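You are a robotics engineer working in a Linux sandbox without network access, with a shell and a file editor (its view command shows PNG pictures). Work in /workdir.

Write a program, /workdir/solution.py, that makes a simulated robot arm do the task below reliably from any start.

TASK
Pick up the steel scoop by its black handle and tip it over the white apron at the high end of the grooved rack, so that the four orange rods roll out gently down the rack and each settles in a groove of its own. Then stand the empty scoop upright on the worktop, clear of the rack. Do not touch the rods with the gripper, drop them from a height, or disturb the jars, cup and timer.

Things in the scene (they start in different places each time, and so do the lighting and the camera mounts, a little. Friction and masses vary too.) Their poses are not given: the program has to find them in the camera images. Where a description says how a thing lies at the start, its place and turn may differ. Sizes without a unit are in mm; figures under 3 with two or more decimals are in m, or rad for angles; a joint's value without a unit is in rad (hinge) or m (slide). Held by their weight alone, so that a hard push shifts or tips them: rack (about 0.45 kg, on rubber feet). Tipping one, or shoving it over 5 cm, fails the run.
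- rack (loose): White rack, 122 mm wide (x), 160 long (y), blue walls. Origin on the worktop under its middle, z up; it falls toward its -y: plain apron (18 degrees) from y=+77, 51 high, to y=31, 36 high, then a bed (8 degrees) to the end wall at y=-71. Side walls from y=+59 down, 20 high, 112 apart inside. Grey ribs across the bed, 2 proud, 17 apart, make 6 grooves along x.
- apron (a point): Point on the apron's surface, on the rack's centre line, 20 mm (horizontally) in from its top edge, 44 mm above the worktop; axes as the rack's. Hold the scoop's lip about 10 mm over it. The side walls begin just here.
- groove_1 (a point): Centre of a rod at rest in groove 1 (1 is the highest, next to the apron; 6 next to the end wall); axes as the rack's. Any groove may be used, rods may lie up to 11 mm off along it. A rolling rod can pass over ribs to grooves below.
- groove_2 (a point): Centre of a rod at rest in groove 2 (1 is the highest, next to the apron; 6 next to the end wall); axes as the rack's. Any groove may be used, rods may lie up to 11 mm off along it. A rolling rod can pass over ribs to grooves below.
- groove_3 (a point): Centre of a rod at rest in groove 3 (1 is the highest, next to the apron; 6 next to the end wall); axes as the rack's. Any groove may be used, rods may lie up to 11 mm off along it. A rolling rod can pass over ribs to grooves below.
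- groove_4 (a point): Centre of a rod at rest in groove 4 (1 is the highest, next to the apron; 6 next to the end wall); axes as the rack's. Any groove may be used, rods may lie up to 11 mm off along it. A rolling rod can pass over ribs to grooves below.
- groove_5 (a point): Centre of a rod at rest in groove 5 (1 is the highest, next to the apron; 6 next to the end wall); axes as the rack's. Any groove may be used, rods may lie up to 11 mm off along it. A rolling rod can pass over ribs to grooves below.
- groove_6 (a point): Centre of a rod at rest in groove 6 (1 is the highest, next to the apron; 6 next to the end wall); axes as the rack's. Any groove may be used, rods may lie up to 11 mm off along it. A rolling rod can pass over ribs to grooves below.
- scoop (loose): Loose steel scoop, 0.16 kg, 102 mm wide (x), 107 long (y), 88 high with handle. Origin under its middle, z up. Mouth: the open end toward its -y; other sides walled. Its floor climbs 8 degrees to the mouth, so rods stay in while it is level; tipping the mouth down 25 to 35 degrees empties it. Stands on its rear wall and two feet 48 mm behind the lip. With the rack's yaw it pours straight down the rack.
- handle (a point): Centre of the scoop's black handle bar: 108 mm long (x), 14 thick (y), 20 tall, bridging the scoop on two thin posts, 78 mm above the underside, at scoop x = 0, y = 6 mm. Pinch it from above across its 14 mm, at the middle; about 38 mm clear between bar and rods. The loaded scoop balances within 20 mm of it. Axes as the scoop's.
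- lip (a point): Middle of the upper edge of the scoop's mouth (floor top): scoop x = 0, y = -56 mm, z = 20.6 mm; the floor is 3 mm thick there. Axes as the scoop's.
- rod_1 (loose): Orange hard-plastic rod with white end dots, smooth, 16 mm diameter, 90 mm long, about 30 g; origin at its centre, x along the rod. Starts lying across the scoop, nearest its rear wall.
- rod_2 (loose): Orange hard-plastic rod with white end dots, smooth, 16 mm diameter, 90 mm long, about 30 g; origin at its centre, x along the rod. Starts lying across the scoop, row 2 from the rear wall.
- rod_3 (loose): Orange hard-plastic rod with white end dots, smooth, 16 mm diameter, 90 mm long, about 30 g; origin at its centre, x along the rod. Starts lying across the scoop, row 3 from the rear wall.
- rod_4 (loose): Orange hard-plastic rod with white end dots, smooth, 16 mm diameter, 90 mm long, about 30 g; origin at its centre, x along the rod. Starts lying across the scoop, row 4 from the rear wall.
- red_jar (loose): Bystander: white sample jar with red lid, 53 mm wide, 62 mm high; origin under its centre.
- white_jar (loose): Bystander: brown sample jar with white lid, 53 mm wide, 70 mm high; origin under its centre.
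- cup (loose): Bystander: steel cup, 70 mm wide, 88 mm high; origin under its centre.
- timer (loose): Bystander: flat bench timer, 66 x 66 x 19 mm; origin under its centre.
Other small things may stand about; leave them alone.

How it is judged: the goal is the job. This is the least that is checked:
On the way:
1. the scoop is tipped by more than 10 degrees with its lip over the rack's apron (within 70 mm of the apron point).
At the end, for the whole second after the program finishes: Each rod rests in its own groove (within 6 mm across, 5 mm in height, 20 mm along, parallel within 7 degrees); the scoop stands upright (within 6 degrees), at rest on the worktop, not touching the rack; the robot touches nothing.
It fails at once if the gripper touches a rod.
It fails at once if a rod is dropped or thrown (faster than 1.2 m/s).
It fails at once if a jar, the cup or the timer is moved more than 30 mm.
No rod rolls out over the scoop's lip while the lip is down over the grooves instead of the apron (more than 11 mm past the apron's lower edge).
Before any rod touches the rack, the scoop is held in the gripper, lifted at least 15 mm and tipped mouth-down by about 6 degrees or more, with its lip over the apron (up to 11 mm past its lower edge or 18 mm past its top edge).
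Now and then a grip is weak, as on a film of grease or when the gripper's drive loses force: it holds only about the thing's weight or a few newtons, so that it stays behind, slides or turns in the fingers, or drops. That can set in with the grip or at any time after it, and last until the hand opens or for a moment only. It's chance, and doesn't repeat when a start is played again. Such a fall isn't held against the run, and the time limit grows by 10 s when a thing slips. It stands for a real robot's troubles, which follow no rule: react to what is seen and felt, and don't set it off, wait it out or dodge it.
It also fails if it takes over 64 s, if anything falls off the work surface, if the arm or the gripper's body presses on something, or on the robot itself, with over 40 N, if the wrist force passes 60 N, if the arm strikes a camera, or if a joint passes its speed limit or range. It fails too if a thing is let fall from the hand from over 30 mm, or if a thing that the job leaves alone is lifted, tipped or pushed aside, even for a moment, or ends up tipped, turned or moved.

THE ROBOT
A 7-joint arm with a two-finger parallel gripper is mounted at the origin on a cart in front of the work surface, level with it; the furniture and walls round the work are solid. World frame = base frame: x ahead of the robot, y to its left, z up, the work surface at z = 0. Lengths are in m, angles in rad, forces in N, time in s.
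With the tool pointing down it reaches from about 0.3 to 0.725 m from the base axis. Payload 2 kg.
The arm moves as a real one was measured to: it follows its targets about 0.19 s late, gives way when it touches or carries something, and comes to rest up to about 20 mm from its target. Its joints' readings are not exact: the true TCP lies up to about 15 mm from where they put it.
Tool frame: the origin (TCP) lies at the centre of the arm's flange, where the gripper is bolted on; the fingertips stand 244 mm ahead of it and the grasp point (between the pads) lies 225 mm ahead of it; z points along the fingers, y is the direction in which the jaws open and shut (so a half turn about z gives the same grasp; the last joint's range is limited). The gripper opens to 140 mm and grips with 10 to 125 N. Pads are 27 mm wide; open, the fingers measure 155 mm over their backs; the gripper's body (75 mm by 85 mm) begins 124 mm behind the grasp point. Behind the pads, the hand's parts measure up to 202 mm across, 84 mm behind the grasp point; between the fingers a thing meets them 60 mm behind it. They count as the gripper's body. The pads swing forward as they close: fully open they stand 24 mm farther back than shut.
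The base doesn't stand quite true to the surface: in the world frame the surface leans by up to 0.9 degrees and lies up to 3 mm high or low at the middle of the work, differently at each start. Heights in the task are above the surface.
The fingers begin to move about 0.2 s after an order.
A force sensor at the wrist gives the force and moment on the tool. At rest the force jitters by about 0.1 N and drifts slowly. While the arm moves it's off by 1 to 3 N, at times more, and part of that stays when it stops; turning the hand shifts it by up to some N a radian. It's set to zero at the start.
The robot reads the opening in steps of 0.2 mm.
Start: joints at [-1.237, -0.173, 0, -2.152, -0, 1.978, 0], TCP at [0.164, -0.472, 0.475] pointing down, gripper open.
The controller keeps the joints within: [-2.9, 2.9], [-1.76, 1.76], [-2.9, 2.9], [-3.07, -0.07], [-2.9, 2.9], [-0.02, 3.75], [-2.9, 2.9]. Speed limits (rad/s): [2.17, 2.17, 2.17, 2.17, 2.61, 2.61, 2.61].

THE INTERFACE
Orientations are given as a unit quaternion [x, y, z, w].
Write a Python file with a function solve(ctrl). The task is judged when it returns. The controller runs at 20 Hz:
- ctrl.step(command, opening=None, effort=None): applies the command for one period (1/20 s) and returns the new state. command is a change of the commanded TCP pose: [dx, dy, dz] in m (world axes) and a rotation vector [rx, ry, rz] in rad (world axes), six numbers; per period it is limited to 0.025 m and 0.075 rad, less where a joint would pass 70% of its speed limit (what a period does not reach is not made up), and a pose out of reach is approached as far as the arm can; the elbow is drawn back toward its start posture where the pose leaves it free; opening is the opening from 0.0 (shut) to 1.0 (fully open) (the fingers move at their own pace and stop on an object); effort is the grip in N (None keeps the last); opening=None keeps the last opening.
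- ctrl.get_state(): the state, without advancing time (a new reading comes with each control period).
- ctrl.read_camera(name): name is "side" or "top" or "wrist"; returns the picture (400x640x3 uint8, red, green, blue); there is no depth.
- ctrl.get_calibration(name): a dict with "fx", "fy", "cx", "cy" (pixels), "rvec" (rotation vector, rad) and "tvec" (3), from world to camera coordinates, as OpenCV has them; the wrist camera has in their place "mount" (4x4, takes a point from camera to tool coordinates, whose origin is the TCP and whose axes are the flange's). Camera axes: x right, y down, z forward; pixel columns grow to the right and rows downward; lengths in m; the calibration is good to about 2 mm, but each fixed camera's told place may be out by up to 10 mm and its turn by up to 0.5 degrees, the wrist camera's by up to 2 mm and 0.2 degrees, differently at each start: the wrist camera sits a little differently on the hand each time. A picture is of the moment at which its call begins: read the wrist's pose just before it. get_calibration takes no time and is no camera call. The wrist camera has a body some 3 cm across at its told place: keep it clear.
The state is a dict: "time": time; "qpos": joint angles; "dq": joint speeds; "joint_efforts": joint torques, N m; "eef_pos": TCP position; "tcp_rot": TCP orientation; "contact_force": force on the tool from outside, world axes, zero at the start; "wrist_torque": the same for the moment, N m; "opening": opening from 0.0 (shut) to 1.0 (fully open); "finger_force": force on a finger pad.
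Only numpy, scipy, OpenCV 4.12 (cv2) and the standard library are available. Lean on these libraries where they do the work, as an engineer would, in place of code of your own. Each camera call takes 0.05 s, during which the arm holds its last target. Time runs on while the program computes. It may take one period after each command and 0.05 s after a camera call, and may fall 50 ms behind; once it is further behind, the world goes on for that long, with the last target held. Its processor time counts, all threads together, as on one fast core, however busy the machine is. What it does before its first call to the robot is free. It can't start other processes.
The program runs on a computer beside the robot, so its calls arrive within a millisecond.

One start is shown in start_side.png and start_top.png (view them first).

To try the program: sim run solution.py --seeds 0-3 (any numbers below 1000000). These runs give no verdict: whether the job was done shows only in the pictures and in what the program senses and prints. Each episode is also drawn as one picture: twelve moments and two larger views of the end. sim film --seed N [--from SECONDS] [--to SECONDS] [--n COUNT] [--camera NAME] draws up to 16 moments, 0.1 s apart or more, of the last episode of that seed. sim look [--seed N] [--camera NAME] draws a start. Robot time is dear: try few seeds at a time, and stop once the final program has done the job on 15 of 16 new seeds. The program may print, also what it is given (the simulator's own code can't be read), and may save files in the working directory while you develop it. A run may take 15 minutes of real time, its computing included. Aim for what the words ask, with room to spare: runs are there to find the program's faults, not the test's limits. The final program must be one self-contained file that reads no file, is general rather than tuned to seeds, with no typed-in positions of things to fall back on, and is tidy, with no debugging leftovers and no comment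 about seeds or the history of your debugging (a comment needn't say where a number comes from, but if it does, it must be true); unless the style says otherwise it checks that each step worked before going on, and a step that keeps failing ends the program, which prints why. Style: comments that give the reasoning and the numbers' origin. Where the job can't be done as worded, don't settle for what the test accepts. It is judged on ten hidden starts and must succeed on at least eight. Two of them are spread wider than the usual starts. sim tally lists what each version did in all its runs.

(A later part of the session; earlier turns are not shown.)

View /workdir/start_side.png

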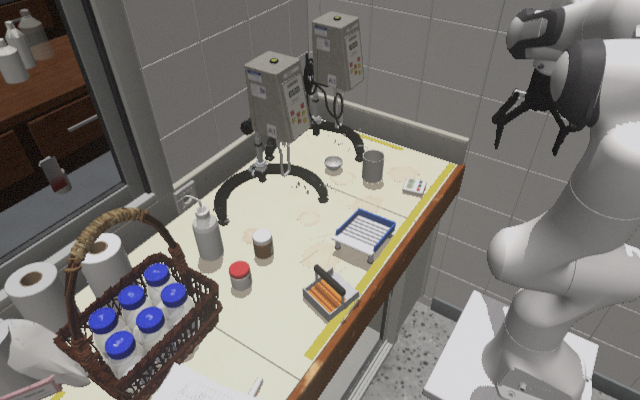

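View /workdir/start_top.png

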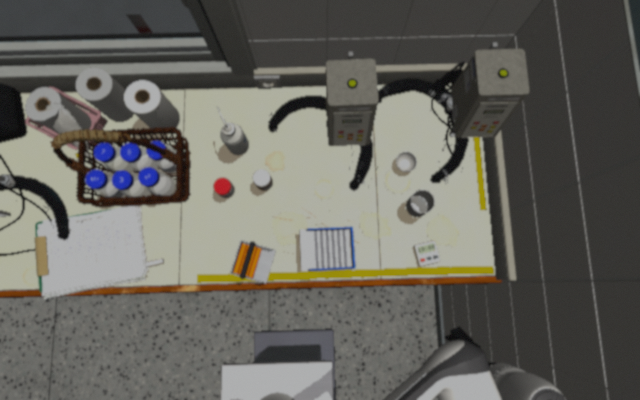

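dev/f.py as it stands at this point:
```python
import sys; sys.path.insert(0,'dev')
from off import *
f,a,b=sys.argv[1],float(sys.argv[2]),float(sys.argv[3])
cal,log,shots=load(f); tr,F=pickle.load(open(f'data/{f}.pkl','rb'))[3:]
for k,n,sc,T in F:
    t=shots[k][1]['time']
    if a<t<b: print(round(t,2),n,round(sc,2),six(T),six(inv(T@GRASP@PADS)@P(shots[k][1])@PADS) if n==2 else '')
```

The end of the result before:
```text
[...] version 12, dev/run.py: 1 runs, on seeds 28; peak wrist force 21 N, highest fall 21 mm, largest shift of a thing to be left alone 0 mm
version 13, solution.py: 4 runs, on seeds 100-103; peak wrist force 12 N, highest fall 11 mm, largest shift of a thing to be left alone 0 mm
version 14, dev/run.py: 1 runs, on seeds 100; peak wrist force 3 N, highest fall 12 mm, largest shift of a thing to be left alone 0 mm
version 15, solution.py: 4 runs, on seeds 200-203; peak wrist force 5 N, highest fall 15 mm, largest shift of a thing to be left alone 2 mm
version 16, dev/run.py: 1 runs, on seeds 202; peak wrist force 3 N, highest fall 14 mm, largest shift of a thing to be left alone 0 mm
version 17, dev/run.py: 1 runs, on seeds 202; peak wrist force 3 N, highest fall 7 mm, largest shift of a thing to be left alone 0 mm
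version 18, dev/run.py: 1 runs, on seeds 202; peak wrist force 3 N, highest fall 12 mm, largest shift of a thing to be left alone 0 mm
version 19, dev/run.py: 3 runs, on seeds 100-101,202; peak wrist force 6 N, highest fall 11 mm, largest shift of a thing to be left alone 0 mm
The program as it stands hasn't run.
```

```bash
cd /workdir && sed -n 900,960p solution.py; cat dev/rec.py; python3 dev/f.py h_17863 19 27 | awk '$2==2'
```

```text
    def run(self):
        self.find_things()
        for _ in range(ATTEMPTS):
            try:
                if self.held is None:
                    self.grip()
                if self.loaded:
                    self.pour()
                self.put_back()
                self.let_go()
            except Retry as trouble:
                self.say(trouble)
                self.recover()
                if self.held is not None or self.still_between_fingers():
                    continue
            self.arm.move(self.arm.target @ offset(z=-50), gain=0)      # off the bar, along the fingers
            self.inspect_scoop()
            if not self.loaded and self.parked():
                break
        else:
            if self.held is not None:
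                self.put_down_now()
                self.let_go()
            raise Failure(f"the scoop is not empty and parked after {ATTEMPTS} tries")
        if len(self.grooves) != 4:      # not confirmed while pouring, so look from above
            view = self.inspect_rack()
            self.grooves = filled_grooves(view, self.rack)
        if len(self.grooves) != 4:
            raise Failure(f"the scoop is empty and parked, but only grooves {self.grooves} hold a rod")
        self.say(f"done: rods in grooves {self.grooves}, the scoop upright and clear of the rack")


def solve(ctrl):
    job = Job(ctrl)
    try:
        job.run()
    except (Failure, Retry) as reason:
        job.say(f"giving up: {reason}")

import pickle
def six(T): return np.r_[T[:3,3]/MM,Rotation.from_matrix(T[:3,:3]).as_euler('xyz',degrees=True)].round(1)
class Rec:
    def __init__(s,c): s.c=c; s.log=[]; s.shots=[]; s.t0=None; s.fired=False; s.job=None; s.tr=[]; s.op=None
    def step(s,cmd,opening=None,effort=None):
        j=s.job; t=s.c.get_state()['time']
        if opening is not None: s.op=opening
        if FAULT and j and j.held is not None and j.arm.watch and s.t0 is None and FAULT[0](j): s.t0=t; print('INJECT',t)
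        if s.t0 is not None and not s.fired:
            if t<s.t0+FAULT[1] and s.op==0: opening=FAULT[2]
            else: s.fired=True; opening=s.op
        r=s.c.step(cmd,opening,effort); s.log.append((r,np.array(cmd),opening))
        if j and j.held is not None and j.gripped is not None: s.tr.append((r['time'],six(inv(j.rack)@j.arm.pose()@j.held@LIP),six(inv(j.gripped@HANDLE)@j.held@HANDLE),r['contact_force'],r['finger_force'],r['opening']))
        return r
    def get_state(s): return s.c.get_state()
    def get_calibration(s,n): return s.c.get_calibration(n)
    def read_camera(s,n):
        st=s.c.get_state(); im=s.c.read_camera(n); s.shots.append((n,st,im)); return im
FITS=[]; _fit=View.fit
def fit(self,model,*a,**k):
    r=_fit(self,model,*a,**k); FITS.append((len(REC.shots)-1,len(model),r[1],r[0])); return r
View.fit=fit
def wrap(name):
    f=getattr(Job,name)
    def g(self,*a,**k):
        self.phase=name; self.began=self.arm.now(); PH.append('%s@%.1f'%(name,self.began)); return f(self,*a,**k)
    setattr(Job,name,g)
PH=[]
for n in('grip','carry_to','aim','back_off','put_down_now','pour','put_back','let_go','recover','inspect_scoop'): wrap(n)
def solve(ctrl):
    global REC
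    r=REC=Rec(ctrl); cal={n:ctrl.get_calibration(n) for n in('top','side','wrist')}
    job=r.job=Job(r)
    try: job.run()
    except (Failure,Retry) as e: job.say(f'giving up: {e}')
    finally:
        if job.worktop: print('entry',six(inv(job.rack)@job.over(job.entry,0)@LIP)[:2],'min gap',min([cv2.remap(job.worktop.distance,job.worktop.cells(footprints(spot_of(job.rack@frame(t[1][:3]*MM,t[1][3:]*DEG)@inv(LIP)))),None,1).min() for t in r.tr[::3]]+[999]))
        tag='%s_%d'%(TAG,abs(cal['top']['tvec'][0])*1e6%1e5); print('saved',tag,' '.join(PH))
        print('min fit rack %.2f scoop %.2f'%tuple(min([f[2] for f in FITS if f[1]==n]+[9]) for n in(5,2)))
        pickle.dump((cal,r.log,[(n,st,cv2.imencode('.jpg',im,[1,97,cv2.IMWRITE_JPEG_SAMPLING_FACTOR,cv2.IMWRITE_JPEG_SAMPLING_FACTOR_444])[1]) for n,st,im in r.shots],r.tr,FITS),open(f'data/{tag}.pkl','wb'))
19.03 2 0.93 [ 566.1 -139.2   51.5    0.3   -0.4  -19.7] [-0.7 -0.7 -1.1 -0.3  0.3 -0.1]
19.23 2 0.97 [ 565.9 -138.4   52.5    0.4   -0.3  -19.7] [-0.8 -0.7 -1.2 -0.3  0.4 -0.1]
19.43 2 0.97 [ 565.2 -137.6   52.7    0.5   -0.3  -19.7] [-0.8 -0.7 -1.2 -0.3  0.3 -0.1]
19.63 2 0.94 [ 562.2 -137.3   52.5    0.5   -0.1  -19.6] [-0.8 -0.7 -1.2 -0.3  0.4 -0.1]
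19.83 2 0.97 [ 559.5 -138.7   52.7    0.4   -0.2  -19.5] [-0.6 -0.7 -1.1 -0.3  0.2 -0.1]
20.03 2 0.94 [ 553.9 -148.7   53.     0.4    0.   -19.3] [-0.8 -0.7 -1.1 -0.2  0.4 -0.1]
20.23 2 0.94 [ 546.  -165.7   53.4    0.8   -0.   -19.1] [-0.7 -0.7 -1.2 -0.3  0.2 -0.1]
20.43 2 0.87 [ 541.2 -175.5   53.3    2.    -0.2  -19.1] [-0.9 -0.7 -1.5 -0.3  0.1 -0.1]
20.63 2 0.84 [ 539.8 -177.2   53.4    2.8   -0.3  -19.2] [-0.9 -0.8 -1.6 -0.4 -0.1 -0.1]
20.83 2 0.9 [ 541.9 -173.3   53.4    3.    -0.3  -19. ] [-0.7 -0.8 -1.3 -0.3  0.1 -0.1]
21.03 2 0.91 [ 544.9 -170.7   53.     3.2   -0.8  -18.9] [-0.7 -0.7 -1.4 -0.3 -0.  -0.1]
21.28 2 0.92 [ 546.3 -170.6   53.1    3.2   -0.8  -18.9] [-0.7 -0.8 -1.1 -0.2  0.2 -0.1]
21.48 2 0.91 [ 546.7 -170.5   53.     3.4   -0.8  -19.2] [-0.7 -0.7 -1.2 -0.2  0.3 -0.1]
21.68 2 0.94 [ 547.2 -170.7   53.1    4.2   -1.   -19.6] [-0.8 -0.8 -1.3 -0.3  0.2 -0.1]
21.88 2 0.92 [ 547.5 -171.4   53.3    5.    -0.9  -19.6] [-0.8 -0.7 -1.4 -0.3  0.3 -0.1]
22.08 2 0.92 [ 547.9 -172.    53.8    5.7   -1.1  -19.5] [-0.7 -0.7 -1.2 -0.2  0.3 -0.1]
22.28 2 0.94 [ 548.7 -172.    53.9    6.6   -1.2  -19.5] [-0.9 -0.7 -1.4 -0.3  0.3 -0.1]
22.48 2 0.92 [ 549.3 -172.1   54.4    7.3   -1.2  -19.4] [-0.9 -0.7 -1.3 -0.3  0.4 -0.1]
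22.68 2 0.9 [ 548.7 -171.9   54.6    8.1   -1.1  -19.4] [-0.8 -0.7 -1.3 -0.2  0.5 -0.1]
22.88 2 0.9 [ 545.8 -170.6   54.2    8.9   -0.9  -19.3] [-0.8 -0.7 -1.2 -0.3  0.3 -0. ]
23.08 2 0.94 [ 543.8 -169.7   54.7    9.7   -0.7  -19.4] [-0.8 -0.7 -1.3 -0.3  0.2 -0.1]
23.28 2 0.9 [ 543.9 -169.9   56.2   10.3   -0.7  -19.3] [-0.9 -0.7 -1.4 -0.3  0.1 -0. ]
23.48 2 0.9 [ 544.3 -171.9   56.6   11.    -0.6  -19.3] [-0.9 -0.7 -1.6 -0.3  0.1 -0.1]
23.73 2 0.89 [ 544.  -177.3   59.    11.2   -2.5  -19.7] [ 1.8 -0.7  1.7  0.4 -2.  -0. ]
23.83 2 0.88 [ 544.4 -179.    58.2   11.5   -2.8  -19.8] [ 1.8 -0.7  1.3  0.3 -2.4 -0. ]
23.93 2 0.89 [ 544.2 -179.9   58.    11.7   -2.7  -19.8] [ 1.8 -0.6  1.4  0.4 -2.3 -0. ]
24.03 2 0.86 [ 544.  -180.4   57.6   11.9   -2.4  -19.7] [ 1.6 -0.6  1.3  0.4 -2.1  0. ]
24.23 2 0.87 [ 544.1 -180.9   57.4   12.    -2.4  -19.7] [ 1.5 -0.6  1.1  0.4 -2.1  0. ]
24.43 2 0.88 [ 543.9 -176.2   59.7   12.3   -1.9  -19.2] [ 1.6 -0.7  1.2  0.4 -2.1  0. ]
24.63 2 0.92 [ 548.2 -168.3   65.7   12.7   -1.1  -18.2] [ 1.5 -0.6  1.1  0.5 -2.   0. ]
24.83 2 0.94 [ 550.5 -167.3   66.    12.2   -0.8  -18.1] [ 1.5 -0.7  1.2  0.5 -2.  -0.1]
25.03 2 0.94 [ 543.3 -167.6   58.7    8.7    2.7  -18. ] [-0.9 -0.8 -1.5 -0.1  0.2 -0.1]
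25.13 2 0.93 [ 541.5 -165.6   57.3    6.4    3.1  -18.3] [-0.7 -0.7 -1.3 -0.1  0.  -0.2]
25.23 2 0.95 [ 542.8 -161.1   56.2    5.4    3.3  -18.4] [-0.8 -0.7 -1.4 -0.1  0.1 -0.1]
25.33 2 0.94 [ 543.6 -159.5   55.6    5.1    3.3  -18.5] [-0.8 -0.8 -1.5 -0.1  0.1 -0.1]
25.48 2 0.95 [ 543.6 -160.3   55.4    5.     3.3  -18.6] [-0.8 -0.8 -1.5 -0.2  0.2 -0.1]
25.63 2 0.92 [ 549.7 -164.6   58.2    4.2    0.3  -18.7] [ 1.5 -0.7  1.2  0.4 -1.9 -0. ]
25.78 2 0.9 [ 554.  -169.    56.2    3.9   -1.2  -19.1] [ 1.8 -0.7  1.4  0.3 -2.3 -0.2]
25.93 2 0.91 [ 553.  -172.    54.6    3.4   -1.6  -19.2] [ 1.8 -0.7  1.4  0.3 -2.3 -0.1]
26.08 2 0.9 [ 552.8 -171.5   54.     2.6   -1.3  -19.3] [ 1.5 -0.7  1.2  0.3 -1.8 -0. ]
26.23 2 0.92 [ 556.2 -161.8   52.2    1.4   -1.   -19.6] [ 0.9 -0.7  0.5  0.3 -1.2 -0.2]
26.38 2 0.97 [ 560.4 -146.    49.     0.6    0.3  -19.5] [-0.8 -0.7 -1.3 -0.   0.2 -0.2]
26.53 2 0.96 [ 562.6 -136.5   48.1    0.     0.1  -19.4] [-0.6 -0.7 -1.1 -0.   0.1 -0.2]
26.68 2 0.98 [ 562.7 -136.4   46.5   -0.1    0.   -19.4] [-0.7 -0.8 -1.2 -0.1  0.2 -0.2]
26.83 2 0.99 [ 561.7 -136.5   41.    -0.1   -0.4  -19.4] [-0.7 -0.7 -1.1 -0.   0.2 -0.2]
26.98 2 0.99 [ 558.8 -136.3   30.9   -0.1   -0.5  -19.4] [-0.7 -0.8 -1.1 -0.1  0.2 -0.2]
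```

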